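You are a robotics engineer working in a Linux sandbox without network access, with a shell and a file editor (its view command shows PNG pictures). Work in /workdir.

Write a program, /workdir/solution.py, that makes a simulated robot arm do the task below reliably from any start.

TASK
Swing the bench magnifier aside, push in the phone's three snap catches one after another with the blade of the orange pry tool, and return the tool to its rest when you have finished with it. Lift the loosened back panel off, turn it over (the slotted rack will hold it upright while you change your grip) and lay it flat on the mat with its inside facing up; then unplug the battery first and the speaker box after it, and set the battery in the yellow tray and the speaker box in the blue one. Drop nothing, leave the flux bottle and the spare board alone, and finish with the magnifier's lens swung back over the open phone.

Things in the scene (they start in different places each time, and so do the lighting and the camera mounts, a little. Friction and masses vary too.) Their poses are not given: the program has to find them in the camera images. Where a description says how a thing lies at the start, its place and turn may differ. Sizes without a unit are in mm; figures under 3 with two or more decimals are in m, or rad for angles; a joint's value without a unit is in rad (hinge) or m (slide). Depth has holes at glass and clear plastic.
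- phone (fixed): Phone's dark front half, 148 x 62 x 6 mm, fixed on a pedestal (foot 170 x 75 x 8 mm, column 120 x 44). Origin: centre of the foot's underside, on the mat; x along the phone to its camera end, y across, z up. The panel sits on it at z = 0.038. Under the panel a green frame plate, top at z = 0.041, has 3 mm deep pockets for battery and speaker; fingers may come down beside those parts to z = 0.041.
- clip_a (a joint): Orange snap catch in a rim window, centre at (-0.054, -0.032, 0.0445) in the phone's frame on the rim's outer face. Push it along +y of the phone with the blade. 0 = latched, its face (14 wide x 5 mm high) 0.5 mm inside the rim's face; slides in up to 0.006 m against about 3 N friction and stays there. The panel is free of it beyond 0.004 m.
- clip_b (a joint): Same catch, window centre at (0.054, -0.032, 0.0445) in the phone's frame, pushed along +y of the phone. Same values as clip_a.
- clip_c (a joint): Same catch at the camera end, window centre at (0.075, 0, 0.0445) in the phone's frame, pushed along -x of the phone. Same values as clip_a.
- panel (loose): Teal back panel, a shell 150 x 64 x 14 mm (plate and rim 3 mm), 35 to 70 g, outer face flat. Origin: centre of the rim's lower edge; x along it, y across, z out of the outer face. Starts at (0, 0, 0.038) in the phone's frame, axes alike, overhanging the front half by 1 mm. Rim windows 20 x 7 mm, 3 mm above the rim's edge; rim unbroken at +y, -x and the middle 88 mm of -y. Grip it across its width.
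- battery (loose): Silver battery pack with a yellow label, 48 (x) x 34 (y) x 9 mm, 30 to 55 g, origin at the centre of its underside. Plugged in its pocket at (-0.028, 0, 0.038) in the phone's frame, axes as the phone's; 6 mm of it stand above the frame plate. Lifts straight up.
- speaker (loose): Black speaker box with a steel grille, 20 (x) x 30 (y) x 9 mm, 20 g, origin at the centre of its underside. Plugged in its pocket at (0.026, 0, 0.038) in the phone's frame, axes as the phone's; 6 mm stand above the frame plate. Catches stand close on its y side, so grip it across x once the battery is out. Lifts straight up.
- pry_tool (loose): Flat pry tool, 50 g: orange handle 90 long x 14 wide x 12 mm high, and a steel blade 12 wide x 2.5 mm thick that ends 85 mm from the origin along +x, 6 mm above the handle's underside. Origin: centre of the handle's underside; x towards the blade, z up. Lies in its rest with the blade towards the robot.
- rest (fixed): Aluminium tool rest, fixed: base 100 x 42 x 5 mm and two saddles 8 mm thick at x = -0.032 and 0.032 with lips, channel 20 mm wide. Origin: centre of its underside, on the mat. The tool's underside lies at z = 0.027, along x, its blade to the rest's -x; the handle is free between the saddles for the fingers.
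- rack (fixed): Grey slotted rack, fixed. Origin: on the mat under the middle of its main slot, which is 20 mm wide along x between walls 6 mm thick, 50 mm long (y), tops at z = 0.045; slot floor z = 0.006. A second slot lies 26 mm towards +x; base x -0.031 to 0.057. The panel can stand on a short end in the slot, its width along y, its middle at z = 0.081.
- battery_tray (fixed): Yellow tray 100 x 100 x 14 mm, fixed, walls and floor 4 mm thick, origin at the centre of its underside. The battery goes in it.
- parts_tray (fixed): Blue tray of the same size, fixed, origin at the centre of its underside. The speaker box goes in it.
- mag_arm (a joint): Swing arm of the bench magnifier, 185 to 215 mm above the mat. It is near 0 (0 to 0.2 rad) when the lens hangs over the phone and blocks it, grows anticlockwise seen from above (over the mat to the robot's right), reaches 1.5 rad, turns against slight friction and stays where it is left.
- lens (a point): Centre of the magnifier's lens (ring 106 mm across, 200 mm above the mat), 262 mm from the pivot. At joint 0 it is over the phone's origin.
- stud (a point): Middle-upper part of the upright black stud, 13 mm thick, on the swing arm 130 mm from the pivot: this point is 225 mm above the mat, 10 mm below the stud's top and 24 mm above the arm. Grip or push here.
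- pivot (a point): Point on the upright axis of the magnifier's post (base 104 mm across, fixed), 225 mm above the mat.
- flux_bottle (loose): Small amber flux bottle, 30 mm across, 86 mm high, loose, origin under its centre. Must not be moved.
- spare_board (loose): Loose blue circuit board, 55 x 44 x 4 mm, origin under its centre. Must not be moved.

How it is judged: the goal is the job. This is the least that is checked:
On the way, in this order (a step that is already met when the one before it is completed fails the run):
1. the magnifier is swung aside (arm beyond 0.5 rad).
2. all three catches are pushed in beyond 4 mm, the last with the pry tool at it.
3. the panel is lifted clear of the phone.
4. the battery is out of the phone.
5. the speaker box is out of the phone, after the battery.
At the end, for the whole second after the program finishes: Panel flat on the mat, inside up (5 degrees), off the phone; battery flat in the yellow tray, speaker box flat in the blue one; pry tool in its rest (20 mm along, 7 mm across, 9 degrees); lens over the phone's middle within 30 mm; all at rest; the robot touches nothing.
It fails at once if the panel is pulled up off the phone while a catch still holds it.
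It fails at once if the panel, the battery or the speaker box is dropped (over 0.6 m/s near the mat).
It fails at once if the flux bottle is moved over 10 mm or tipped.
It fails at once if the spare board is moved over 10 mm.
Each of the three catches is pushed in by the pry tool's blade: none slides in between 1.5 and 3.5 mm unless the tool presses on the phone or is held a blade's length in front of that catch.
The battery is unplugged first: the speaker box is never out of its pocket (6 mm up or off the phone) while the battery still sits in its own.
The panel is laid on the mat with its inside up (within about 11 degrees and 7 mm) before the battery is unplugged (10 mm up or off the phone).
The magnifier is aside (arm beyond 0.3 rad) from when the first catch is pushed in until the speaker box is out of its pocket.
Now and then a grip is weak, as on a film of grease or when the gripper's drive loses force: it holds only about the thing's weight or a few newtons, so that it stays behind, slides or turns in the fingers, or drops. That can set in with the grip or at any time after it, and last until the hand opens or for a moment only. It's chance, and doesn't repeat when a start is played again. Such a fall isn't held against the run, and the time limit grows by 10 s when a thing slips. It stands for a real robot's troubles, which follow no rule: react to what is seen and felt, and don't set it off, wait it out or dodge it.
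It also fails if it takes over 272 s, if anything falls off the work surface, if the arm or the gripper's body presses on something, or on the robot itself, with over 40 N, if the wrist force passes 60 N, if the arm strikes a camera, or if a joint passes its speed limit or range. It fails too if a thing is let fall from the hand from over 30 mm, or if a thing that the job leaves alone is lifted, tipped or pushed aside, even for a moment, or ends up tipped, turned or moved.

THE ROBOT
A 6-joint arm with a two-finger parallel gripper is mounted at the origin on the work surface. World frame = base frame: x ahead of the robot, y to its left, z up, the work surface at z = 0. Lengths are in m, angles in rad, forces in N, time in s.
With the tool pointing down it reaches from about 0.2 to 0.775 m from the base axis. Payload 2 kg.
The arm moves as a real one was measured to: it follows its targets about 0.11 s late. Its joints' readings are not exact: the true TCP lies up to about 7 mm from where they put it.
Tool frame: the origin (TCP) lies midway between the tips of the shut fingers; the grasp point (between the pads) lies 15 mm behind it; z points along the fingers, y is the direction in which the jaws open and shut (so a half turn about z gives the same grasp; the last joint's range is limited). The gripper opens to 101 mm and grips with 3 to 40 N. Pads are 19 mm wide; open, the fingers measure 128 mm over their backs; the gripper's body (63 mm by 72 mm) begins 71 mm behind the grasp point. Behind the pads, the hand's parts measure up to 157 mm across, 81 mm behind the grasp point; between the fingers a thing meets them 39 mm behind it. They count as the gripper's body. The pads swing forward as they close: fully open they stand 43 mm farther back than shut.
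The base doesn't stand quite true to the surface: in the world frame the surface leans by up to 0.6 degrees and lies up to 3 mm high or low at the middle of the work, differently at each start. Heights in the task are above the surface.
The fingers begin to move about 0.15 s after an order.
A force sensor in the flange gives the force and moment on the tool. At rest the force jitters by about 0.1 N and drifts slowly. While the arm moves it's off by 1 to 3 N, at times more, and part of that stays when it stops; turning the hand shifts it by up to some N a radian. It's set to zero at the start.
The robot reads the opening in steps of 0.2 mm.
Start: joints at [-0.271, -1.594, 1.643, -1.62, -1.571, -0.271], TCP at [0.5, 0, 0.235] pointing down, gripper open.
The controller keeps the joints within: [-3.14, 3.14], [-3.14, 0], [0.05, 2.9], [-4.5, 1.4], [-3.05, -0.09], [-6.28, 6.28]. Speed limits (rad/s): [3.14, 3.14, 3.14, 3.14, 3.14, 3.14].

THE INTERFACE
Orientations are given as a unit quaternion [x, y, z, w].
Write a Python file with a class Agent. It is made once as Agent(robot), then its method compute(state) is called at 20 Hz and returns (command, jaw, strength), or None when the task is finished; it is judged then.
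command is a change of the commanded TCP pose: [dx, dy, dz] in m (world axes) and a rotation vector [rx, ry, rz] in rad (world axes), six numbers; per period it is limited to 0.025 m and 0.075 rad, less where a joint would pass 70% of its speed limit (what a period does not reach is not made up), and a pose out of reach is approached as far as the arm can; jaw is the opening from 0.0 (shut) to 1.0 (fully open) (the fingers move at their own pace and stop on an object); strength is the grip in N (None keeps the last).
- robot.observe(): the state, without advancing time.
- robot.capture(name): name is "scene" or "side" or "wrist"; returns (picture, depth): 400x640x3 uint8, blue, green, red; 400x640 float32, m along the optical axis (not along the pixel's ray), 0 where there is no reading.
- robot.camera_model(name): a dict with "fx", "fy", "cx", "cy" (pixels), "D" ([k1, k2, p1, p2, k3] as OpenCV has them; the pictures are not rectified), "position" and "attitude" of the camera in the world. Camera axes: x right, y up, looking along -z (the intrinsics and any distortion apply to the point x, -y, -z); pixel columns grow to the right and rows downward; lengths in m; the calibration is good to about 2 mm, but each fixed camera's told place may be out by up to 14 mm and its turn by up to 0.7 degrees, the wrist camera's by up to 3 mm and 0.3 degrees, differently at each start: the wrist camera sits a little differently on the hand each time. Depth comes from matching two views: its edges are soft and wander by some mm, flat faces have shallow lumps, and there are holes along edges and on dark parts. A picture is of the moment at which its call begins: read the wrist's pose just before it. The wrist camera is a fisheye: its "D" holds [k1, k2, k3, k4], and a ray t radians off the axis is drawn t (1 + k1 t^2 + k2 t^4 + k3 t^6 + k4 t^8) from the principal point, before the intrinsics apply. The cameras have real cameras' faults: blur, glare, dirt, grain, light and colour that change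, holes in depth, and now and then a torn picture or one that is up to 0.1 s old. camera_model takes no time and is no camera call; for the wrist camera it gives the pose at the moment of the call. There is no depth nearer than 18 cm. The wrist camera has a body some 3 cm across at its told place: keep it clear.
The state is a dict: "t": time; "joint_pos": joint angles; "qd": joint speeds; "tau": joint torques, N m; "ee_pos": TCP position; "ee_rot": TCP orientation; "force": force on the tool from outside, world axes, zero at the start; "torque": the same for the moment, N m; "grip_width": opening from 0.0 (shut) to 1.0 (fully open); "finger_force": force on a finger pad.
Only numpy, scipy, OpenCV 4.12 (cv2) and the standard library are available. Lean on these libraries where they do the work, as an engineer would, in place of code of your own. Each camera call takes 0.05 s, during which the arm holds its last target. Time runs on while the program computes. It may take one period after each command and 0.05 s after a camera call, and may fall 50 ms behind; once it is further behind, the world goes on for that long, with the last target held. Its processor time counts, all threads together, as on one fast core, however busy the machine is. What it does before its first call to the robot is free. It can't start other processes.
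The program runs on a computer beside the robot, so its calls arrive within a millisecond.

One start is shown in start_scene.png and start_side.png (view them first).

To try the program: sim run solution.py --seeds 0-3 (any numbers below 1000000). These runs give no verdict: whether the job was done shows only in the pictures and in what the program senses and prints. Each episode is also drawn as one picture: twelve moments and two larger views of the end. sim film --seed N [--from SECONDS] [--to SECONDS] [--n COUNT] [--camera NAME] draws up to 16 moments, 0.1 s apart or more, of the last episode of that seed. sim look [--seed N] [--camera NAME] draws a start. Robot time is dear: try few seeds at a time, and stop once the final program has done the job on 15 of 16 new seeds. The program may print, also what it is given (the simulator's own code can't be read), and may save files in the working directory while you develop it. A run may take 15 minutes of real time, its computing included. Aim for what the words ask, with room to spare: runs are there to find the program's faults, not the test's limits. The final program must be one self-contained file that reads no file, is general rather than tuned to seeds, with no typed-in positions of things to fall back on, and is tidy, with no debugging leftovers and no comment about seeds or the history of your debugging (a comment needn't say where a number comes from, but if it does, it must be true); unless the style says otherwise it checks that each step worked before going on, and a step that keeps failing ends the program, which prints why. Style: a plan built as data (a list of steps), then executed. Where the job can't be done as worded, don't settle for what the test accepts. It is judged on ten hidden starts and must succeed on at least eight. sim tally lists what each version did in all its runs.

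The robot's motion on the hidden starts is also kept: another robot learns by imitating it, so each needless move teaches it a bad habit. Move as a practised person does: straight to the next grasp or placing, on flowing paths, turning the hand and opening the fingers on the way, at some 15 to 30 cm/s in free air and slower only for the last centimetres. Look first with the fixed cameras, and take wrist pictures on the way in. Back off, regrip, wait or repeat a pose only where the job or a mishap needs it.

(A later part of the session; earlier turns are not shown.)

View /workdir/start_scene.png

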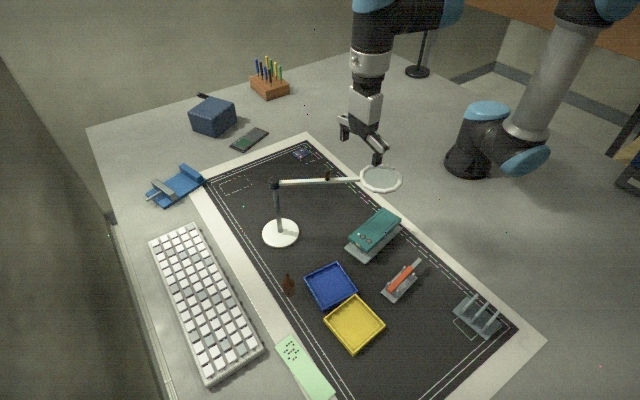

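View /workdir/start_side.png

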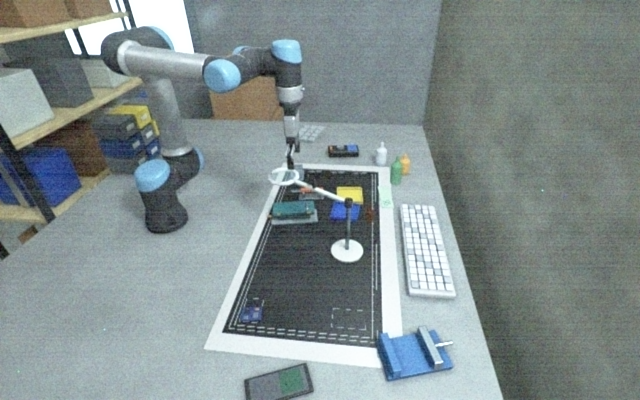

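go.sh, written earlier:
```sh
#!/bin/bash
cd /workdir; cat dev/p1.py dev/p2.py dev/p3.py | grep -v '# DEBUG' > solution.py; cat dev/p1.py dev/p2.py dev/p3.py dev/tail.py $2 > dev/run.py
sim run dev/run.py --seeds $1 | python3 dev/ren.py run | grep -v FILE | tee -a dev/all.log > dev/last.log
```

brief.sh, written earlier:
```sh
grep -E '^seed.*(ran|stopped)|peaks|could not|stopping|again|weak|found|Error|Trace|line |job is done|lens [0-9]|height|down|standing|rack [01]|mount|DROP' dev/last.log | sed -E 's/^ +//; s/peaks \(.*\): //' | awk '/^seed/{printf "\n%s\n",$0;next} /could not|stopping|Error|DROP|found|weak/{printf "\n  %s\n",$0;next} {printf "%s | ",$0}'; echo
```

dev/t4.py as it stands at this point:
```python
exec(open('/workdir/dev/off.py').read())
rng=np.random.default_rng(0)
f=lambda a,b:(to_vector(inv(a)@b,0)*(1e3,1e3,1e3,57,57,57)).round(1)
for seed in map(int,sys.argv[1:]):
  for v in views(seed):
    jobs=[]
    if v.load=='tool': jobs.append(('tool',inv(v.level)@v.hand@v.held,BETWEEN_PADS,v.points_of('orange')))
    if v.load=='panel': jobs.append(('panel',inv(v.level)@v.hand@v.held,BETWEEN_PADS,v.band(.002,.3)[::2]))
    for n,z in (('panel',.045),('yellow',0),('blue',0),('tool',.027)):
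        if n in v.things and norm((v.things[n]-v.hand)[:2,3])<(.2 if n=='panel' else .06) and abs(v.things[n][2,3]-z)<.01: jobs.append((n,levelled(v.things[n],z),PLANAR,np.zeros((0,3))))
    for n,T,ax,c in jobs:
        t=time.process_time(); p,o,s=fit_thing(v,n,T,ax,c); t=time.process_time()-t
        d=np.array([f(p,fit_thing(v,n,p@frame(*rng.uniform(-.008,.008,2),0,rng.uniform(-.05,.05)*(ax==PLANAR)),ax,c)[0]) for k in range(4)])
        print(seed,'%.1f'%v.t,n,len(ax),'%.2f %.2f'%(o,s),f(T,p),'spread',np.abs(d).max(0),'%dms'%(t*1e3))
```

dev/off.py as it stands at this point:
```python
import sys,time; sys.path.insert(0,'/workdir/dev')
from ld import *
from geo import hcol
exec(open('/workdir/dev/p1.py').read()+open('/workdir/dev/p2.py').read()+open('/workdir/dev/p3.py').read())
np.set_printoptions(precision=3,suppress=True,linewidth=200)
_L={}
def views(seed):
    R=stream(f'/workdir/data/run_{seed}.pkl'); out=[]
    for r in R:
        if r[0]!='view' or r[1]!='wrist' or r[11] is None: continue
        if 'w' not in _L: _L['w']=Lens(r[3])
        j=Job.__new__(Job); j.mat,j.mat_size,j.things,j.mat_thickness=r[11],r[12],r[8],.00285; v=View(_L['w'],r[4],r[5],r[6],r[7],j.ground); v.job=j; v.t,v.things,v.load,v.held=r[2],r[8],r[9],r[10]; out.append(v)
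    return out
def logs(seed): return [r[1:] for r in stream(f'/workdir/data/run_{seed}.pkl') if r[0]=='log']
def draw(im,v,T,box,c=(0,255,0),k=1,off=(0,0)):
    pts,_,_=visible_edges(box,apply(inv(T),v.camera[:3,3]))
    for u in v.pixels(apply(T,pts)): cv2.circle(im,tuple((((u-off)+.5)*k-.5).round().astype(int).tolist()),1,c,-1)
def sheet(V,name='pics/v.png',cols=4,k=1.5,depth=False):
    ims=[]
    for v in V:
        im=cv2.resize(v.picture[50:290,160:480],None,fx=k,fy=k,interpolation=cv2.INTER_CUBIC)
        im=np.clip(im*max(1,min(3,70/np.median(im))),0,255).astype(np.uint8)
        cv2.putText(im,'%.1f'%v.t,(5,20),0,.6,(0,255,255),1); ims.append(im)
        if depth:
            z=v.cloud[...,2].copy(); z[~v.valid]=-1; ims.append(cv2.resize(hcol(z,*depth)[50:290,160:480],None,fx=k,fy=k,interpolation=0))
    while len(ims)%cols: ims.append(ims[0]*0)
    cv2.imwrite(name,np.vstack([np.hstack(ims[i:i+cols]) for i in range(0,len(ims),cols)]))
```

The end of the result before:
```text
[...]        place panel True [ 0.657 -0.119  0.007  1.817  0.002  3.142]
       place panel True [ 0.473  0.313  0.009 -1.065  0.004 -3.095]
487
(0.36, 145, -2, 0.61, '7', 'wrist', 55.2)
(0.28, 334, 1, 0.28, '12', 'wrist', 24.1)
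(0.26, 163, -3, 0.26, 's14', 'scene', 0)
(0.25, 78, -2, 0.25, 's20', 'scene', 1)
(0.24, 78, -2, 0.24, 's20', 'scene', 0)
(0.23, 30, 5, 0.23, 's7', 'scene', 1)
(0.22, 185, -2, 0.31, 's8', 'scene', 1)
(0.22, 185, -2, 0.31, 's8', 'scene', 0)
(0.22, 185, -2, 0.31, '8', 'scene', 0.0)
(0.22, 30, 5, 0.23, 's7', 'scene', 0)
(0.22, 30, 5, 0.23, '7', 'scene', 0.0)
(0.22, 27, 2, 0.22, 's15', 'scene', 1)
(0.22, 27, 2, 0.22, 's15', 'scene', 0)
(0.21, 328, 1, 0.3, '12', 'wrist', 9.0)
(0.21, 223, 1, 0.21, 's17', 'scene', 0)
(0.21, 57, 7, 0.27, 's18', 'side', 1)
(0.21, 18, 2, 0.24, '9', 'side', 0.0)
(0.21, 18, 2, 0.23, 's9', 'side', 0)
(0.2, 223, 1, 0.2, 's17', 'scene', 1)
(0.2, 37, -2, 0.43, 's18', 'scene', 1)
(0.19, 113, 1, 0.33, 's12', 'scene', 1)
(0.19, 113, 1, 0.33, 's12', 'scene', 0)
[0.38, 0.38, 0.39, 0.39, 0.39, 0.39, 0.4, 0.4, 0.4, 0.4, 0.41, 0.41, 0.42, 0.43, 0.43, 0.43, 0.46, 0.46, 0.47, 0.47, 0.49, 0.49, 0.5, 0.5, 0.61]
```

```bash
cd /workdir; export OMP_NUM_THREADS=1 OPENBLAS_NUM_THREADS=1; python3 - <<'E'
exec(open('dev/off.py').read())
a=[v for v in views(11) if 7<v.t<9.5]; b=[v for v in views(7) if 55<v.t<55.5]+[v for v in views(12) if 24<v.t<24.3]
ims=[]
for v in a[:1]+b:
    z=v.cloud[...,2].copy(); z[~v.valid]=-1
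    ims.append(np.hstack([cv2.resize(x,None,fx=1.5,fy=1.5,interpolation=cv2.INTER_CUBIC) for x in (cv2.convertScaleAbs(v.picture,alpha=1.4),hcol(z,-.005,.055))]))
cv2.imwrite('pics/v.png',np.vstack(ims))
E
```

View /workdir/pics/v.png

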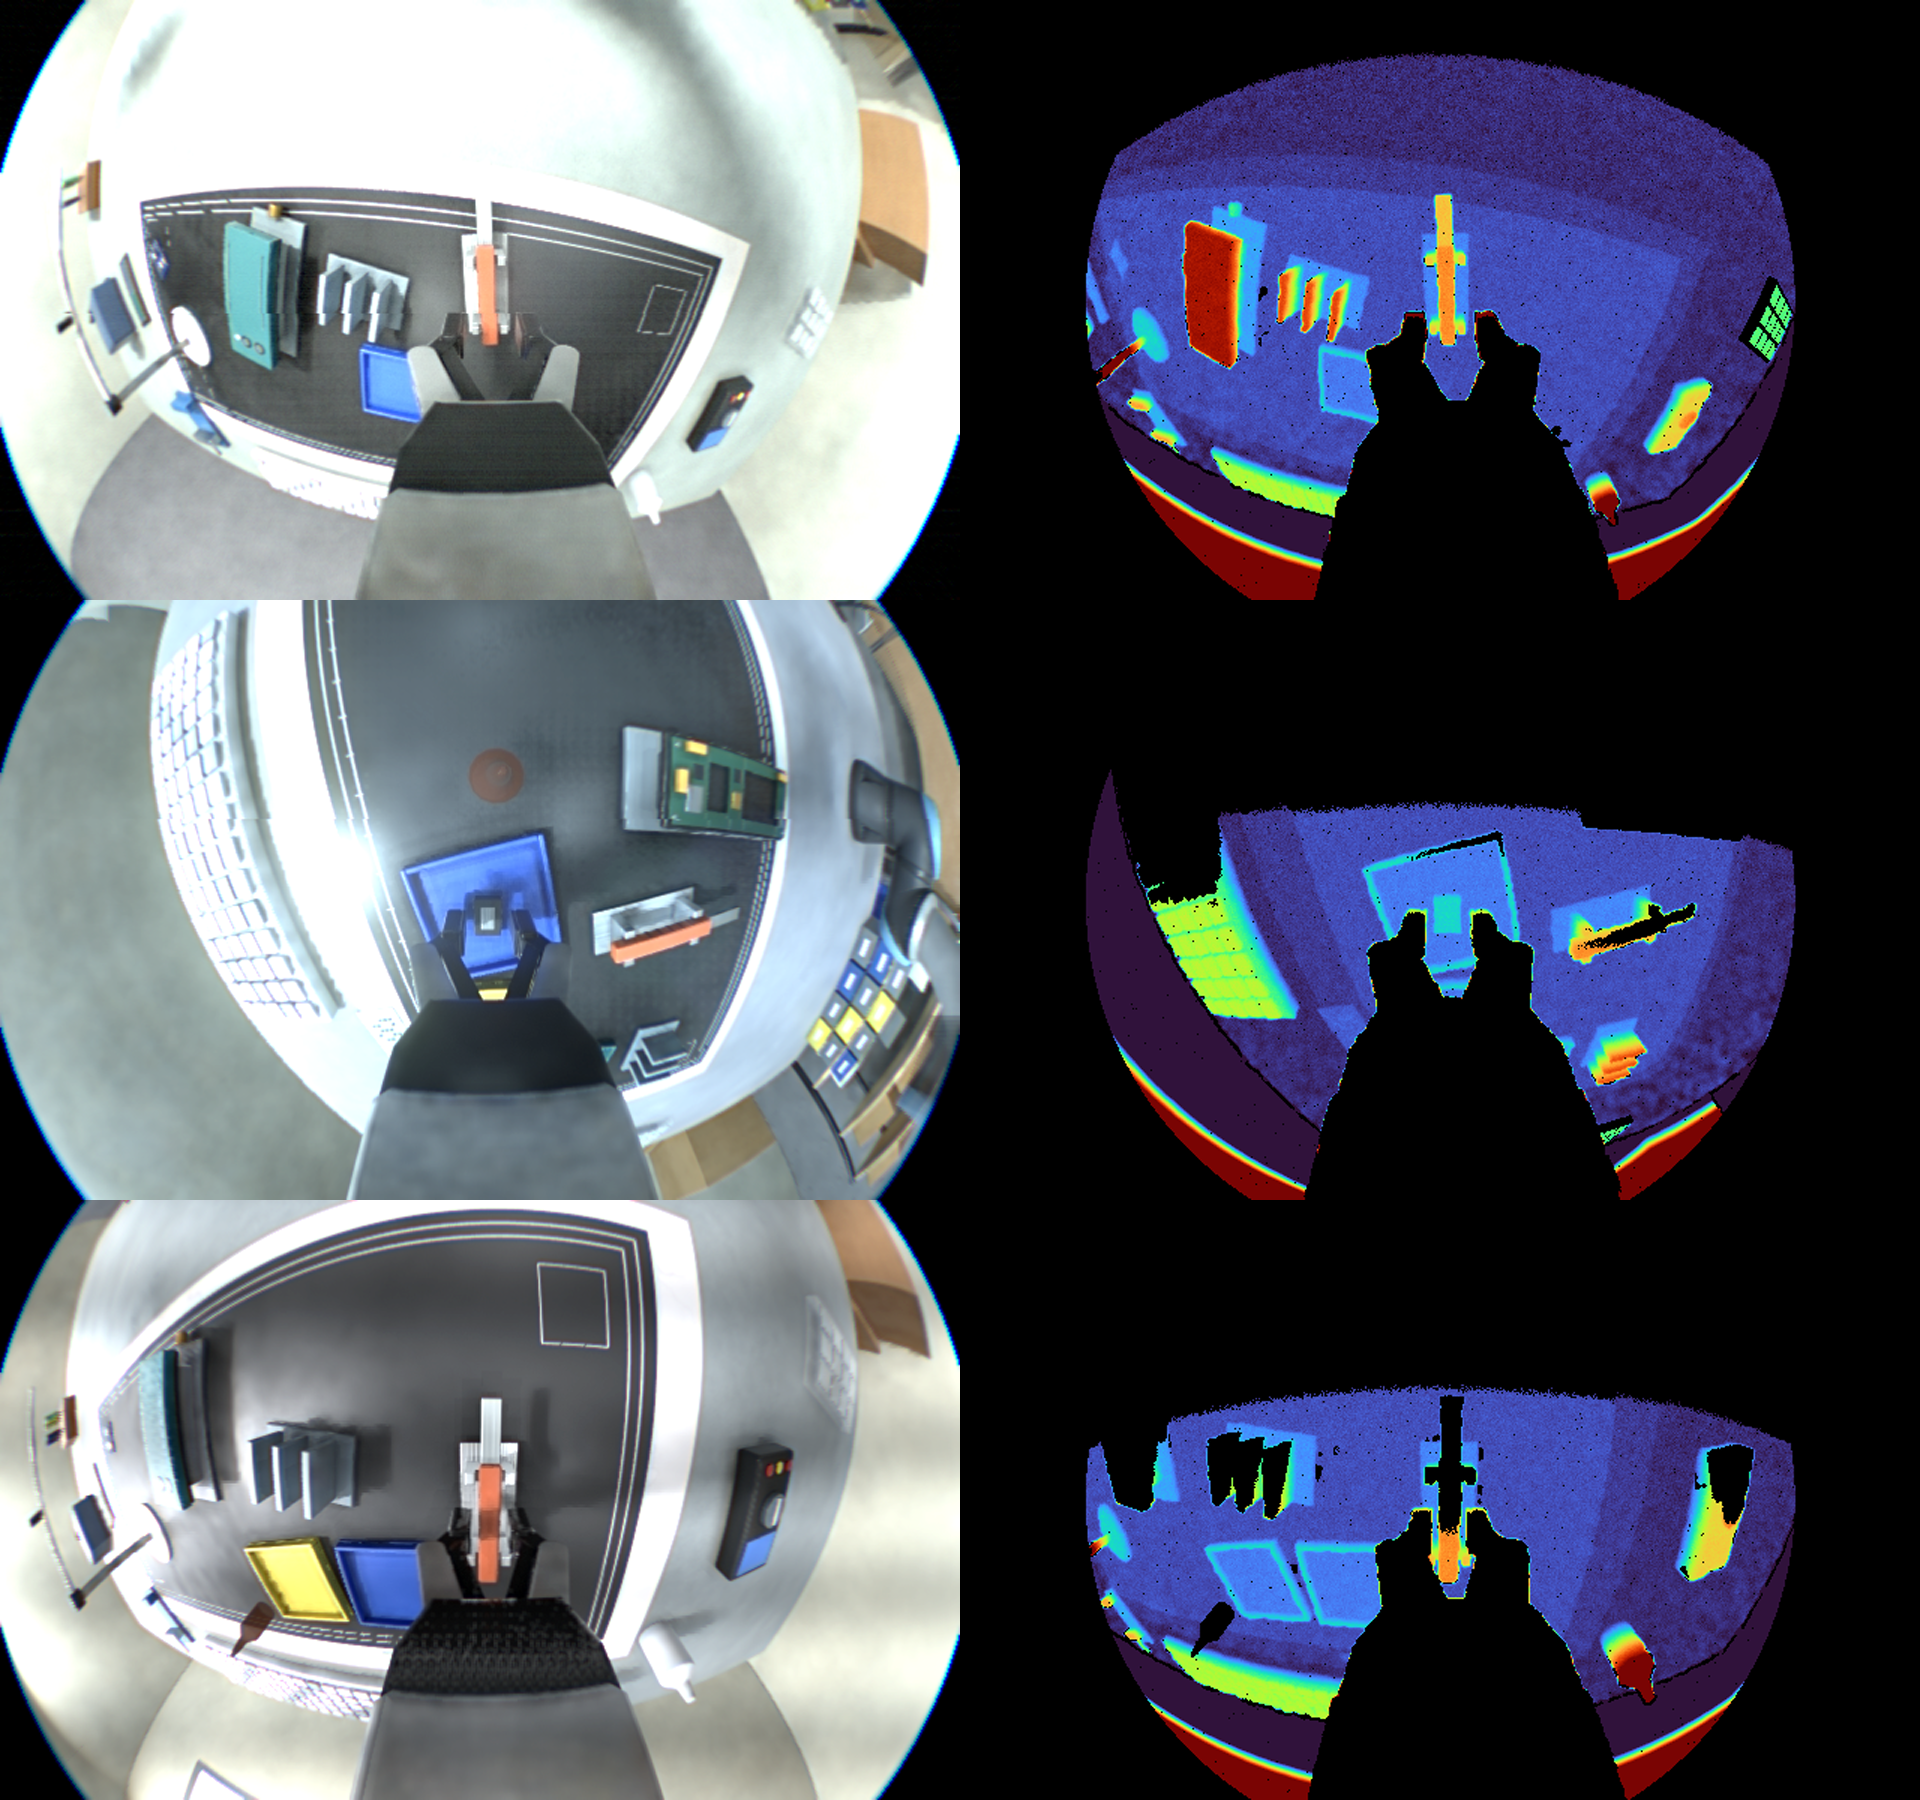

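```bash
cd /workdir; cat dev/go.sh; cat dev/p1.py
```

```bash
cd /workdir; cat dev/p2.py; cat dev/tail.py; cat dev/brief.sh; cat dev/off.py
```

```bash
cd /workdir; sed -n 1,420p dev/p3.py
```

```bash
cd /workdir; sed -n 421,900p dev/p3.py
```

```text
#!/bin/bash
cd /workdir; cat dev/p1.py dev/p2.py dev/p3.py | grep -v '# DEBUG' > solution.py; cat dev/p1.py dev/p2.py dev/p3.py dev/tail.py $2 > dev/run.py
sim run dev/run.py --seeds $1 | python3 dev/ren.py run | grep -v FILE | tee -a dev/all.log > dev/last.log
"""Open a phone on the bench and take out its battery and speaker box.

The job is the list PLAN at the end of the file. Each step is a generator that is advanced once per
control period and raises Failure if it finds that it has not worked.

The fixed cameras give the layout. Every precise move is then aimed from a wrist picture taken just
short of its goal with the hand already turned, so that the arm's and the camera's errors cancel.

Poses are 4x4 matrices in the bench frame, whose plane z = 0 is the mat. The hand's frame lies at the
TCP with z up the fingers, x towards the wrist camera and y along the jaws. Units: m, rad, N, s.
"""
import collections
import contextlib
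import dataclasses
import itertools
import typing

import cv2
import numpy as np
from numpy.linalg import inv, norm
from scipy import ndimage
from scipy.optimize import least_squares
from scipy.spatial.transform import Rotation

cv2.setNumThreads(1)


class Failure(Exception):
    """A step did not have the effect it should have."""


# ------------------------------------------------------------------------------------------ geometry

HALF_TURN_X = np.diag([1.0, -1.0, -1.0, 1.0])
# Axes along and about which a fit may move a thing (see nudge).
PLANAR, UNROLLED, FREE = (0, 1, 5), (0, 1, 2, 4, 5), (0, 1, 2, 3, 4, 5)
BETWEEN_PADS, UPRIGHT = (0, 1, 2, 4), (1, 2, 3, 4)


def frame(x=0.0, y=0.0, z=0.0, yaw=0.0, pitch=0.0):
    """Pose made of a turn about y by pitch, a turn about z by yaw and a shift."""
    c, s, cp, sp = np.cos(yaw), np.sin(yaw), np.cos(pitch), np.sin(pitch)
    return np.array([[c * cp, -s, c * sp, x], [s * cp, c, s * sp, y], [-sp, 0, cp, z], [0, 0, 0, 1.0]])


def rigid(rotation, position):
    """Pose, or stack of poses, from a scipy Rotation and a position."""
    matrix = rotation.as_matrix()
    pose = np.zeros(matrix.shape[:-2] + (4, 4))
    pose[..., :3, :3], pose[..., :3, 3], pose[..., 3, 3] = matrix, position, 1
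    return pose


def nudge(pose, values, axes):
    """Pose moved in its own frame; axes 0 to 2 are shifts and 3 to 5 are turns."""
    twist = np.zeros(6)
    twist[list(axes)] = values
    return pose @ rigid(Rotation.from_rotvec(twist[3:]), twist[:3])


def apply(pose, points):
    return np.asarray(points) @ pose[:3, :3].T + pose[:3, 3]


def above(pose, height):
    return frame(z=height) @ pose


def heading(pose):
    return np.arctan2(pose[1, 0], pose[0, 0])


def levelled(pose, z=0.0):
    return frame(*pose[:2, 3], z, heading(pose))


def upright_frame(position, x_axis, z_axis):
    """Pose with the given x axis whose z axis is as near the given one as can be."""
    x_axis = x_axis / norm(x_axis)
    y_axis = np.cross(z_axis, x_axis)
    y_axis /= norm(y_axis)
    return np.vstack([np.c_[x_axis, y_axis, np.cross(x_axis, y_axis), position], (0, 0, 0, 1)])


def wrap(angle, near=0.0, period=2 * np.pi):
    """The equivalent of angle that is closest to near."""
    return near + (angle - near + period / 2) % period - period / 2


def within(pose, points, half_x, half_y):
    local = apply(inv(pose), points)
    return (np.abs(local[..., 0]) < half_x) & (np.abs(local[..., 1]) < half_y)


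def bounds_of(solid):
    """Lowest and highest corner of the box round some boxes, each given as (centre, size)."""
    return (solid[:, 0] - solid[:, 1] / 2).min(0), (solid[:, 0] + solid[:, 1] / 2).max(0)


def box_distance(points, boxes):
    """Signed distance of each point from the nearest of the boxes, each given as (centre, size)."""
    gap = np.abs(points[:, None] - boxes[None, :, 0]) - boxes[None, :, 1] / 2
    return (norm(np.maximum(gap, 0), axis=2) + np.minimum(gap.max(2), 0)).min(1)


def rectangle(xy):
    """Smallest rectangle round the points: centre, direction of the long side, length, width."""
    centre, (a, b), degrees = cv2.minAreaRect((xy * 1000).astype(np.float32))
    yaw = np.radians(degrees) + (np.pi / 2 if b > a else 0)
    return np.array(centre) / 1000, yaw, max(a, b) / 1000, min(a, b) / 1000


# -------------------------------------------------------------------------------------------- things

def boxes(*rows):
    """Boxes from rows of centre x, y, z and size x, y, z in mm."""
    return np.array(rows, float).reshape(-1, 2, 3) / 1000


TRAY = boxes((0, 0, 2, 100, 100, 4), (48, 0, 7, 4, 100, 14), (-48, 0, 7, 4, 100, 14),
             (0, 48, 7, 100, 4, 14), (0, -48, 7, 100, 4, 14))
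# Space that each thing takes up. The panel's origin is its centre, the rack's lies under its middle
# wall, and the magnifier's under the pivot with x along the arm; the others are as in the task.
BULK = {
    "phone": boxes((0, 0, 4, 170, 75, 8), (0, 0, 20.5, 148, 62, 41), (-84, 0, 18, 28, 14, 14),
                   (-54, -25, 44, 14, 14, 6), (54, -25, 44, 14, 14, 6), (68, 0, 44, 14, 14, 6)),
    "panel": boxes((0, 0, 0, 150, 64, 14)),
    "tool": boxes((0, 0, 6, 90, 14, 12), (65, 0, 6, 40, 12, 2.5)),
    "battery": boxes((0, 0, 4.5, 48, 34, 9)),
    "speaker": boxes((0, 0, 4.5, 20, 30, 9)),
    "rest": boxes((0, 0, 2.5, 100, 42, 5), (-32, 0, 18, 8, 30, 36), (32, 0, 18, 8, 30, 36)),
    "rack": boxes((0, 0, 3, 88, 64, 6), (0, 0, 22.5, 58, 50, 45)),
    "yellow": TRAY,
    "blue": TRAY,
    "bottle": boxes((0, 0, 43, 34, 34, 86)),
    "magnifier": boxes((0, 0, 7, 104, 104, 14), (0, 0, 112, 30, 30, 224), (105, 0, 200, 210, 18, 30),
                       (130, 0, 218, 13, 13, 34), (262, 0, 200, 106, 106, 20)),
}
RACK_WALLS = boxes(*[(x, 0, 25.5, 6, 50, 39) for x in (-26, 0, 26)])
PANEL_SHELL = boxes((0, 0, 5.5, 150, 64, 3), (0, 30.5, 0, 150, 3, 14), (0, -30.5, 0, 150, 3, 14),
                    (73.5, 0, 0, 3, 64, 14), (-73.5, 0, 0, 3, 64, 14))
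# Colour of each thing that is found by it, and the box whose outline shows in that colour.
COLOURED = {"panel": ("teal", BULK["panel"][0]), "tool": ("orange", boxes((0, 0, 11, 90, 14, 2))[0]),
            **{colour: (colour, boxes((0, 0, 7, 100, 100, 14))[0]) for colour in ("yellow", "blue")}}
PANEL_ON_PHONE = frame(z=0.045)
TOOL_IN_REST = frame(z=0.027)
BLADE_TIP = frame(0.085, 0, 0.006)
BLADE_HALF_WIDTH = 0.006
CATCH_DEPTH = 0.0065     # of a catch's face behind the rim's when it is pushed home
STUD_RADIUS, LENS_RADIUS = 0.13, 0.262
SLOTS, STANDING_HEIGHT = (-0.013, 0.013), 0.081
TRAY_FLOOR, FRAME_PLATE = 0.004, 0.041
# Centre of each catch's window in the phone's frame, with x the way it is pushed.
WINDOWS = {"a": frame(-0.054, -0.032, 0.0445, np.pi / 2), "b": frame(0.054, -0.032, 0.0445, np.pi / 2),
           "c": frame(0.075, 0, 0.0445, np.pi)}
POCKETS = {"battery": frame(-0.028, 0, 0.038), "speaker": frame(0.026, 0, 0.038)}


# ------------------------------------------------------------------------------------------- cameras

class Lens:
    """Intrinsics of one camera. Camera axes are OpenCV's here: x right, y down, z ahead."""

    def __init__(self, model):
        self.K = np.array([[model["fx"], 0, model["cx"]], [0, model["fy"], model["cy"]], [0, 0, 1.0]])
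        self.D = np.array(model["D"], float)
        self.fisheye = len(self.D) == 4
        pixels = np.dstack(np.meshgrid(np.arange(640.0), np.arange(400.0))).reshape(-1, 1, 2)
        flat = (cv2.fisheye if self.fisheye else cv2).undistortPoints(pixels, self.K, self.D).reshape(400, 640, 2)
        self.rays = np.dstack([flat, np.ones((400, 640))]).astype(np.float32)
        self.usable = norm(flat, axis=2) < 3.0

    def project(self, points):
        flat = points[..., :2] / np.maximum(points[..., 2:], 1e-3)
        if self.fisheye:
            return cv2.fisheye.distortPoints(flat.reshape(-1, 1, 2), self.K, self.D).reshape(flat.shape)
        r2 = (flat ** 2).sum(-1, keepdims=True)
        return flat * (1 + self.D[0] * r2 + self.D[1] * r2 ** 2) * np.diag(self.K)[:2] + self.K[:2, 2]

    def defringe(self, picture):
        """The fisheye draws red 0.4 % larger than green, and blue as much smaller."""
        if not self.fisheye:
            return picture
        zooms = (cv2.getRotationMatrix2D(tuple(self.K[:2, 2]), 0, scale) for scale in (1.004, 1.0, 0.996))
        return cv2.merge([cv2.warpAffine(plane, zoom, (640, 400), borderMode=cv2.BORDER_REPLICATE)
                          for plane, zoom in zip(cv2.split(picture), zooms)])


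def fit_level(points, spot):
    """Frame whose xy plane is the nearly level plane that most points lie in, tilted about spot (x, y)."""
    if len(points) < 200:
        raise Failure("the depth picture shows too little of the bench")
    design = np.c_[points[:, :2] - spot, np.ones(len(points))]
    plane = np.array([0, 0, np.median(points[:, 2])])
    for band in (0.012, 0.006, 0.004, 0.003, 0.002, 0.002):
        near = np.abs(points[:, 2] - design @ plane) < band
        plane = np.linalg.lstsq(design[near], points[near, 2], rcond=None)[0]
    tilt = Rotation.from_rotvec([plane[1], -plane[0], 0])
    return rigid(tilt, [*spot, plane[2]] - tilt.apply([*spot, 0]))


class View:
    """A picture with depth, in coordinates of its own in which the mat it shows lies at z = 0.

    level carries these coordinates to the bench frame. hand is the hand's pose when it was taken, and
    ground picks from measured points those that tell where the mat's plane lies.
    """

    def __init__(self, lens, picture, depth, camera, hand, ground=lambda points: points):
        self.lens, self.depth, self.hand = lens, depth, hand
        self.picture = lens.defringe(picture)
        self.valid = (depth > 0) & lens.usable
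        coarse = apply(camera, (lens.rays[::3, ::3] * depth[::3, ::3, None])[self.valid[::3, ::3]])
        near = norm(coarse[:, :2] - camera[:2, 3], axis=1) < (0.42 if lens.fisheye else 1.3)
        self.level = fit_level(ground(coarse[near & (np.abs(coarse[:, 2]) < 0.03)]), camera[:2, 3])
        self.place(inv(self.level) @ camera)
        bench = self.valid[::4, ::4] & (np.abs(self.cloud[::4, ::4, 2]) < 0.003)
        grey = self.picture[::4, ::4][bench].mean(0) + 1
        self.balance = (grey.mean() / grey).astype(np.float32)
        self.colours = {}

    def place(self, camera):
        self.camera = camera
        self.cloud = cv2.transform(self.lens.rays * self.depth[..., None], camera[:3])

    def pixels(self, points):
        return self.lens.project(apply(inv(self.camera), points))

    def sample(self, image, points):
        """Values of image where the points (an array m x n x 3) are seen."""
        return cv2.remap(image, self.pixels(points).astype(np.float32), None, cv2.INTER_LINEAR)

    def band(self, low, high, mask=True):
        """Measured points with heights between low and high."""
        return self.cloud[self.valid & mask & (self.cloud[..., 2] > low) & (self.cloud[..., 2] < high)]

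    def colour(self, name, sigma=0.8):
        """How far each pixel leans to a colour, in grey levels and as a share of its brightness."""
        if (name, sigma) not in self.colours:
            b, g, r = (gain * blur(plane, sigma) for gain, plane in zip(self.balance, cv2.split(self.picture)))
            excess = {"teal": lambda: np.minimum(g, b) - r - 0.3 * np.abs(g - b), "orange": lambda: r - g,
                      "yellow": lambda: np.minimum(r, g) - b, "blue": lambda: b - np.maximum(r, g)}[name]()
            self.colours[name, sigma] = excess, excess / (np.maximum(np.maximum(b, g), r) + 20)
        return self.colours[name, sigma]

    def tint(self, name, sigma=0.8):
        return self.colour(name, sigma)[1]

    def points_of(self, name):
        """Measured points that lie well inside patches of a colour."""
        core = cv2.erode((self.tint(name) > 0.12).astype(np.uint8), np.ones((7, 7), np.uint8))
        return self.cloud[self.valid & (core > 0)]


def blur(image, sigma):
    return cv2.GaussianBlur(image.astype(np.float32), (0, 0), sigma)


class Grid:
    """Top view raster of a rectangle; rows run along x and columns along y."""

    def __init__(self, low, high, cell):
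        self.low, self.cell = np.array(low, float), cell
        self.shape = tuple(np.round((np.array(high) - low) / cell).astype(int))
        self.xy = self.low + (np.dstack(np.indices(self.shape)) + 0.5) * cell

    def at(self, z):
        return np.dstack([self.xy, np.full(self.shape, z)])

    def index(self, points):
        ij = np.floor((points[..., :2] - self.low) / self.cell).astype(int)
        inside = ((ij >= 0) & (ij < self.shape)).all(-1)
        ij = np.clip(ij, 0, np.array(self.shape) - 1)
        return (ij[..., 0], ij[..., 1]), inside

    def count(self, points):
        (i, j), inside = self.index(points)
        flat = np.bincount(i[inside] * self.shape[1] + j[inside], minlength=np.prod(self.shape))
        return flat.reshape(self.shape).astype(np.float32)

    def lookup(self, image, points):
        ij, inside = self.index(points)
        return image[ij] * inside

    def peak(self, image):
        return self.xy[np.unravel_index(image.argmax(), image.shape)]

    def blobs(self, mask, close=3, trim=3):
        """Cell centres of the largest connected patches of mask, largest first."""
        mask = cv2.morphologyEx(mask.astype(np.uint8), cv2.MORPH_CLOSE, np.ones((close, close), np.uint8))
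        mask = cv2.morphologyEx(mask, cv2.MORPH_OPEN, np.ones((trim, trim), np.uint8))
        _, labels, stats, _ = cv2.connectedComponentsWithStats(mask)
        return [self.xy[labels == k + 1] for k in np.argsort(-stats[1:, cv2.CC_STAT_AREA])[:10]]


REACH = Grid((0.2, -0.6), (0.86, 0.6), 0.003)


# ------------------------------------------------------------------------------------ the first look

def align(view, reference):
    """Shift a fixed camera's view so that its raised things lie where the wrist camera sees them."""
    def relief(source):
        return cv2.merge([blur(REACH.count(source.band(*band)) > 0, 1)
                          for band in ((0.008, 0.02), (0.025, 0.06), (0.18, 0.24))])
    margin = 14
    match = cv2.matchTemplate(relief(reference), relief(view)[margin:-margin, margin:-margin], cv2.TM_CCORR)
    shift = (np.array(np.unravel_index(match.argmax(), match.shape)) - margin) * REACH.cell
    view.place(frame(*shift) @ view.camera)


def find_rectangle(mask, size, what, **shaping):
    """Pose of the largest patch of mask that has about the given length and width."""
    for blob in REACH.blobs(mask, **shaping):
        centre, yaw, length, width = rectangle(blob)
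        if abs(length - size[0]) < 0.02 and abs(width - size[1]) < 0.02:
            return frame(*centre, 0, wrap(yaw, 0, np.pi))
    raise Failure(f"cannot see the {what}")


def find_mat(views):
    """Pose and half sizes of the mat, which lies square to the base: its dark face ends at a white border."""
    greys = [view.sample(cv2.cvtColor(view.picture, cv2.COLOR_BGR2GRAY), REACH.at(0)) for view in views]
< truncated lines 327-381 >
...], axis=0) * mat
    return find_rectangle(tint > 0.55 * blur(tint, 5).max(), (0.1, 0.1), f"{colour} tray", trim=5)


def find_rack(points):
    """Pose of the rack from points on the upper parts of its walls."""
    seen = blur(np.minimum(REACH.count(points), 2), 0.7)
    stamp = Grid((-0.0495, -0.0495), (0.0495, 0.0495), REACH.cell)
    best, pose = 20, None
    for yaw in np.arange(0, np.pi, np.pi / 24):
        distance = box_distance(apply(frame(yaw=-yaw), stamp.at(0.03)).reshape(-1, 3), RACK_WALLS)
        score = cv2.filter2D(seen, -1, np.where(distance < 0.002, 1.0, -0.5).reshape(stamp.shape))
        if score.max() > best:
            best, pose = score.max(), frame(*REACH.peak(score), 0, yaw)
    if pose is None:
        raise Failure("cannot see the rack")
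    return fit_rack(points, pose)[0]


def find_things(wrist, scene, side, mat):
    """Rough poses of the things on the mat, in the wrist view's coordinates."""
    views = (wrist, scene, side)
    things = {"magnifier": find_magnifier(views[:2], mat), "bottle": find_bottle(views, mat),
              "yellow": find_tray(views, "yellow", mat), "blue": find_tray(views, "blue", mat)}

    tops = sum(REACH.count(view.band(0.046, 0.059)) for view in views)
    phone = find_rectangle((tops > 0) & mat, (0.15, 0.064), "phone", trim=5)
    things["phone"], things["panel"] = phone, phone @ PANEL_ON_PHONE
    things.update({name: phone @ pocket for name, pocket in POCKETS.items()})

    orange = sum(REACH.count(view.band(0.028, 0.046, view.tint("orange") > 0.17)) for view in views[:2])
    rest = find_rectangle((orange > 0) & mat, (0.09, 0.016), "pry tool", trim=2)
    things["rest"] = rest = rest @ frame(yaw=np.pi)
    things["tool"] = rest @ TOOL_IN_REST

    points = np.vstack([view.band(0.03, 0.052) for view in views[:2]])
    others = within(phone, points, 0.09, 0.047) | within(rest, points, 0.1, 0.025)
    things["rack"] = find_rack(points[~others & REACH.lookup(mat, points)])
    return things


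def find_clutter(view, on_mat):
    """Boxes round whatever stands on the bench beside the mat."""
    bench = Grid((0.25, -0.8), (1.05, 0.8), 0.008)
    points = view.band(0.015, 0.17, blur(view.valid, 1.5) > 0.9)
    points = points[~on_mat(points)]
    rows = []
    for blob in bench.blobs(bench.count(points) > 0, close=3, trim=3):
        low, high = blob.min(0) - bench.cell, blob.max(0) + bench.cell
        top = np.percentile(points[((points[:, :2] > low) & (points[:, :2] < high)).all(1), 2], 98)
        rows.append([[*(low + high) / 2, top / 2], [*(high - low), top]])
    return np.array(rows).reshape(-1, 2, 3)


def find_bare(view):
    """Mask of the places where the view shows the mat with nothing on it."""
    seen = blur(view.valid, 1.5)
    height = blur(view.cloud[..., 2] * view.valid, 1.5) / np.maximum(seen, 0.01)
    return view.sample(((seen > 0.5) & (np.abs(height) < 0.002)).astype(np.uint8), REACH.at(0)) > 0


# --------------------------------------------------------------------------------------- close looks

def thinned(points, limit):
    return points[::len(points) // limit + 1]


def solve(misfit, axes, tolerance):
    """Robust least squares for a small move along the given axes; misfits beyond tolerance count little."""
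    return least_squares(misfit, np.zeros(len(axes)), loss="cauchy", f_scale=tolerance, max_nfev=12, ftol=1e-3,
                         x_scale=[0.001 if axis < 3 else 0.02 for axis in axes])


def visible_edges(box, eye):
    """Points along the edges of a box that show from eye, the edges' directions, and which are on its outline."""
    centre, size = box
    rows = []
    for along in range(3):
        a, b = (along + 1) % 3, (along + 2) % 3
        for sa, sb in itertools.product((-1, 1), repeat=2):
            faces = int(sa * (eye[a] - centre[a]) > size[a] / 2) + int(sb * (eye[b] - centre[b]) > size[b] / 2)
            if faces == 1 or (faces == 2 and size.min() > 0.005):
                edge = np.zeros((int(np.clip(size[along] / 0.003, 1, 24)), 7))
                edge[:, along] = np.linspace(-1, 1, len(edge)) * max(size[along] / 2 - 0.003, 0)
                edge[:, a], edge[:, b], edge[:, 3 + along], edge[:, 6] = sa * size[a] / 2, sb * size[b] / 2, 1, faces
                rows.append(edge)
    rows = np.vstack(rows)
    return centre + rows[:, :3], rows[:, 3:6], rows[:, 6] == 1


class Edges:
    """How a thing's colour changes in a picture, up to search pixels to either side of its expected edges."""

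    STEP = 0.25

    def __init__(self, view, name, pose, search):
        colour, box = COLOURED[name]
        self.view, self.pose, self.search = view, pose, search
        self.points, tangents, self.outline = visible_edges(box, apply(inv(pose), view.camera[:3, 3]))
        self.seen = view.pixels(apply(pose, self.points))
        along = view.pixels(apply(pose, self.points + 0.001 * tangents)) - self.seen
        normals = along[:, ::-1] * (1, -1) / (norm(along, axis=1, keepdims=True) + 1e-9)
        self.normals = normals * np.sign(((self.seen - view.pixels(apply(pose, box[:1]))) * normals).sum(1))[:, None]

        # A fall of the colour towards the outside counts on the outline, a change either way on a crease.
        self.steps = np.arange(-search - 3, search + 3.1, self.STEP)
        rays = (self.seen[:, None] + self.steps[:, None] * self.normals[:, None]).astype(np.float32)
        excess, tint = (cv2.remap(image, rays, None, cv2.INTER_LINEAR, borderMode=cv2.BORDER_REPLICATE)
                        for image in view.colour(colour))
        fall = ndimage.gaussian_filter1d(-excess, 4, axis=1, order=1, mode="nearest") / self.STEP
        inner, outer = np.roll(tint, 10, axis=1), np.roll(tint, -10, axis=1)
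        plausible = (inner > 0.07) & np.where(self.outline[:, None], inner - outer > 0.04, outer > 0.07)
        self.strength = np.where(self.outline[:, None], fall, np.abs(fall)) * plausible * (np.abs(self.steps) <= search)

    def misses(self, pose):
        """By how many pixels each point moves across its edge if the thing is at pose."""
        return ((self.view.pixels(apply(pose, self.points)) - self.seen) * self.normals).sum(1)

    def best_shift(self, axes):
        """The pose, shifted and turned in its own plane along those axes, that most edges agree with."""
        shifts = np.linspace(-0.0135, 0.0135, 19)
        ranges = {0: shifts, 1: shifts, 5: np.radians(np.linspace(-5, 5, 5))}
        axes = [axis for axis in axes if axis in ranges]
        moves = np.stack(np.meshgrid(*(ranges[axis] for axis in axes)), -1).reshape(-1, len(axes))
        slopes = np.array([self.misses(nudge(self.pose, [0.001], [axis])) / 0.001 for axis in axes])
        columns = moves.astype(np.float32) @ (slopes / self.STEP).astype(np.float32) + len(self.steps) // 2
        rows = np.broadcast_to(np.arange(len(self.points), dtype=np.float32), columns.shape)
        typical = np.percentile(self.strength.max(1), 75) + 0.5
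        evidence = np.sqrt(np.clip(self.strength / typical, 0, 1)) * np.where(self.outline, 1.0, 0.6)[:, None]
        votes = cv2.remap(evidence.astype(np.float32), columns, np.ascontiguousarray(rows), cv2.INTER_NEAREST).mean(1)
        return nudge(self.pose, moves[(votes - 2 * norm(moves[:, :2], axis=1)).argmax()], axes)

    def found(self):
        """Which points have an edge near them, and how far out it lies."""
        offsets = self.steps[self.strength.argmax(1)]
        return (self.strength.max(1) > 0.7) & (np.abs(offsets) < self.search), offsets


def fit_thing(view, name, pose, axes=PLANAR, cloud=np.zeros((0, 3))):
    """Refine a thing's pose on its coloured edges and on the points of cloud that lie near it.

    Returns the pose, the share of its outline that was found there and the share of those points on it.
    """
    box = COLOURED[name][1][None]
    solid = BULK[name]
    if name == "panel" and apply(inv(pose), view.camera[:3, 3])[2] < 0:
        # Seen from inside. The plate is thickened outwards so that its hidden face cannot draw the points.
        solid = np.vstack([PANEL_SHELL, boxes((0, 0, 24, 150, 64, 40))])

    def points_near(distance):
        return thinned(cloud[box_distance(apply(inv(pose), cloud), box) < distance], 150)

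    def surface_misfit(values, near):
        return np.r_[700 * box_distance(apply(inv(nudge(pose, values, axes)), near), solid), 5 * values]
    cloud = cloud[box_distance(apply(inv(pose), cloud), box) < 0.03]
    if len(near := points_near(0.015)) > 30:
        pose = nudge(pose, solve(lambda values: surface_misfit(values, near), axes, 2.0).x, axes)
    pose = Edges(view, name, pose, 16).best_shift(axes)
    for search in (3, 2):
        edges, near = Edges(view, name, pose, search), points_near(0.002 * search)
        good, offsets = edges.found()
        if good.sum() + len(near) < 12:
            return pose, 0.0, 0.0
        result = solve(lambda values: np.r_[(edges.misses(nudge(pose, values, axes)) - offsets)[good],
                                            surface_misfit(values, near)], axes, 0.3 * search)
        pose = nudge(pose, result.x, axes)
    on_edge, on_surface = np.split(np.abs(result.fun[:-len(axes)]) < 1.2, [good.sum()])
    return pose, (on_edge & edges.outline[good]).sum() / edges.outline.sum(), on_surface.sum() / max(len(near), 50)


def fit_rack(points, rough, axes=PLANAR):
    """Refine the rack's pose on depth points; returns it, the share of them on its walls, and their number."""
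    points = points[within(rough, points, 0.045, 0.04) & (points[:, 2] > 0.025) & (points[:, 2] < 0.05)]
    count, tops = len(points), thinned(points[points[:, 2] > 0.04], 300)
    if len(tops) < 20:
        return rough, 0.0, count
    start = min((rough @ frame(x) for x in np.arange(-0.012, 0.0121, 0.001)),
                key=lambda pose: np.mean(np.minimum(np.abs(wrap(apply(inv(pose), tops)[:, 0], 0, 0.026)), 0.006) ** 2))
    points = np.vstack([tops, thinned(points, 300)])

    def misfit(values):
        return box_distance(apply(inv(nudge(start, values, axes)), points), RACK_WALLS)
    result = solve(misfit, axes, 0.0015)
    return nudge(start, result.x, axes), np.mean(np.abs(result.fun) < 0.002), count


def fit_part(view, name, rough):
    """Centre the battery or the speaker box on the depth points that lie where its top face should be."""
    size = BULK[name][0, 1]
    patch = Grid(-size[:2] / 2 - 0.02, size[:2] / 2 + 0.02, 0.002)
    local = apply(inv(rough), view.band(rough[2, 3] - 0.02, rough[2, 3] + 0.04))
    local = local[np.abs(local[:, 2] - size[2]) < 0.0022]
    area = size[0] * size[1] / patch.cell ** 2
    blobs = [blob for blob in patch.blobs(patch.count(local) > 0, close=3, trim=4)
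             if 0.4 * area < len(blob) < 1.5 * area and norm(blob.mean(0)) < 0.018]
    if not blobs:
        raise Failure(f"the {name} is not where it should be")
    face = local[patch.lookup(patch.count(blobs[0]), local) > 0]
    low, high = np.percentile(face[:, :2], (1, 99), axis=0)
    slack = np.maximum(size[:2] - (high - low) - 0.003, 0) / 2
    middle = (low + high) / 2
    return rough @ frame(*middle - np.clip(middle, -slack, slack))


# -------------------------------------------------------------------------- finding what was dropped

def main_face(points, eye):
    """The flat face that most of the points lie on: its centre's pose (z towards eye), length and width."""
    sample = thinned(points, 600)
    corners = sample[np.random.default_rng(0).integers(len(sample), size=(200, 3))]
    normals = np.cross(corners[:, 1] - corners[:, 0], corners[:, 2] - corners[:, 0])
    normals /= norm(normals, axis=1, keepdims=True) + 1e-12
    votes = (np.abs(np.einsum("kni,ki->kn", sample - corners[:, :1], normals)) < 0.001).sum(1) * normals.any(1)
    centre, normal = corners[votes.argmax(), 0], normals[votes.argmax()]
    for _ in range(3):
        face = points[np.abs((points - centre) @ normal) < 0.0015]
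        centre = face.mean(0)
        normal, _, along = np.linalg.eigh(np.cov(face.T))[1].T
    plane = upright_frame(centre, along, normal * np.sign((eye - centre) @ normal))
    flat = apply(inv(plane), face)
    patch = Grid((-0.1, -0.1), (0.1, 0.1), 0.0025)
    pieces = [blob for blob in patch.blobs(patch.count(flat) > 0, close=3, trim=3) if len(blob) > 20]
    if not pieces:
        return plane, 0.0, 0.0
    middle, yaw, length, width = rectangle(np.vstack(pieces))
    return plane @ frame(*middle, 0, yaw), length, width


def clusters(points):
    """The points split into groups that are apart when seen from above."""
    points = points[REACH.index(points)[1]]
    return [points[REACH.lookup(REACH.count(blob), points) > 0]
            for blob in REACH.blobs(REACH.count(points) > 0, close=3, trim=2) if len(blob) > 15]


def locate_tool(view):
    for points in clusters(view.band(0.004, 0.1, view.tint("orange") > 0.2)):
        along = np.linalg.eigh(np.cov(points.T))[1][:, 2]
        low, high = np.percentile(points @ along, (1, 99))
        if abs(high - low - 0.09) > 0.02:
            continue
        centre = points.mean(0) + along * ((low + high) / 2 - points.mean(0) @ along)
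        around = view.band(0.003, 0.12)
        poses = [upright_frame(centre, way * along, (0, 0, 1)) @ frame(z=-0.011) for way in (1, -1)]
        poses = [fit_thing(view, "tool", pose, UNROLLED, view.points_of("orange"))[0] for pose in poses]
        return max(poses, key=lambda pose: np.sum(
            box_distance(apply(inv(pose), around), boxes((70, 0, 6, 26, 12, 2.5))) < 0.0015))
    raise Failure("cannot find the pry tool")


def locate_panel(view, strays, rack, guess):
    for points in clusters(strays):
        if np.percentile(points[:, 2], 95) > 0.135 and within(rack, points, 0.045, 0.045).mean() > 0.8:
            slot = min(SLOTS, key=lambda x: abs(np.median(apply(inv(rack), points)[:, 0]) - x))
            facing = 0 if guess[:3, 2] @ rack[:3, 0] > 0 else np.pi
            return rack @ frame(slot, 0, STANDING_HEIGHT, facing, np.pi / 2)
        face, length, width = main_face(points, view.camera[:3, 3])
        if abs(length - 0.145) < 0.025 and abs(width - 0.06) < 0.015:
            local = apply(inv(face), points[within(face, points, 0.08, 0.037)])
            rim_up = np.mean(local[:, 2] > 0.005) > 0.06
            rough = face @ (frame(z=0.004) @ HALF_TURN_X if rim_up else frame(z=-0.007))
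            return fit_thing(view, "panel", rough, FREE, points)[0]
    raise Failure("cannot find the panel")


def locate_part(view, name, strays, guess):
    size = BULK[name][0, 1]
    found = []
    for points in clusters(strays):
        face, length, width = main_face(points, view.camera[:3, 3])
        if -0.012 < length - size[:2].max() < 0.005 and -0.01 < width - size[:2].min() < 0.005:
            found.append(face @ frame(0, 0, -size[2], 0 if size[0] > size[1] else np.pi / 2))
    if not found:
        raise Failure(f"cannot find the {name}")
    return min(found, key=lambda pose: norm((pose - guess)[:2, 3]))
```

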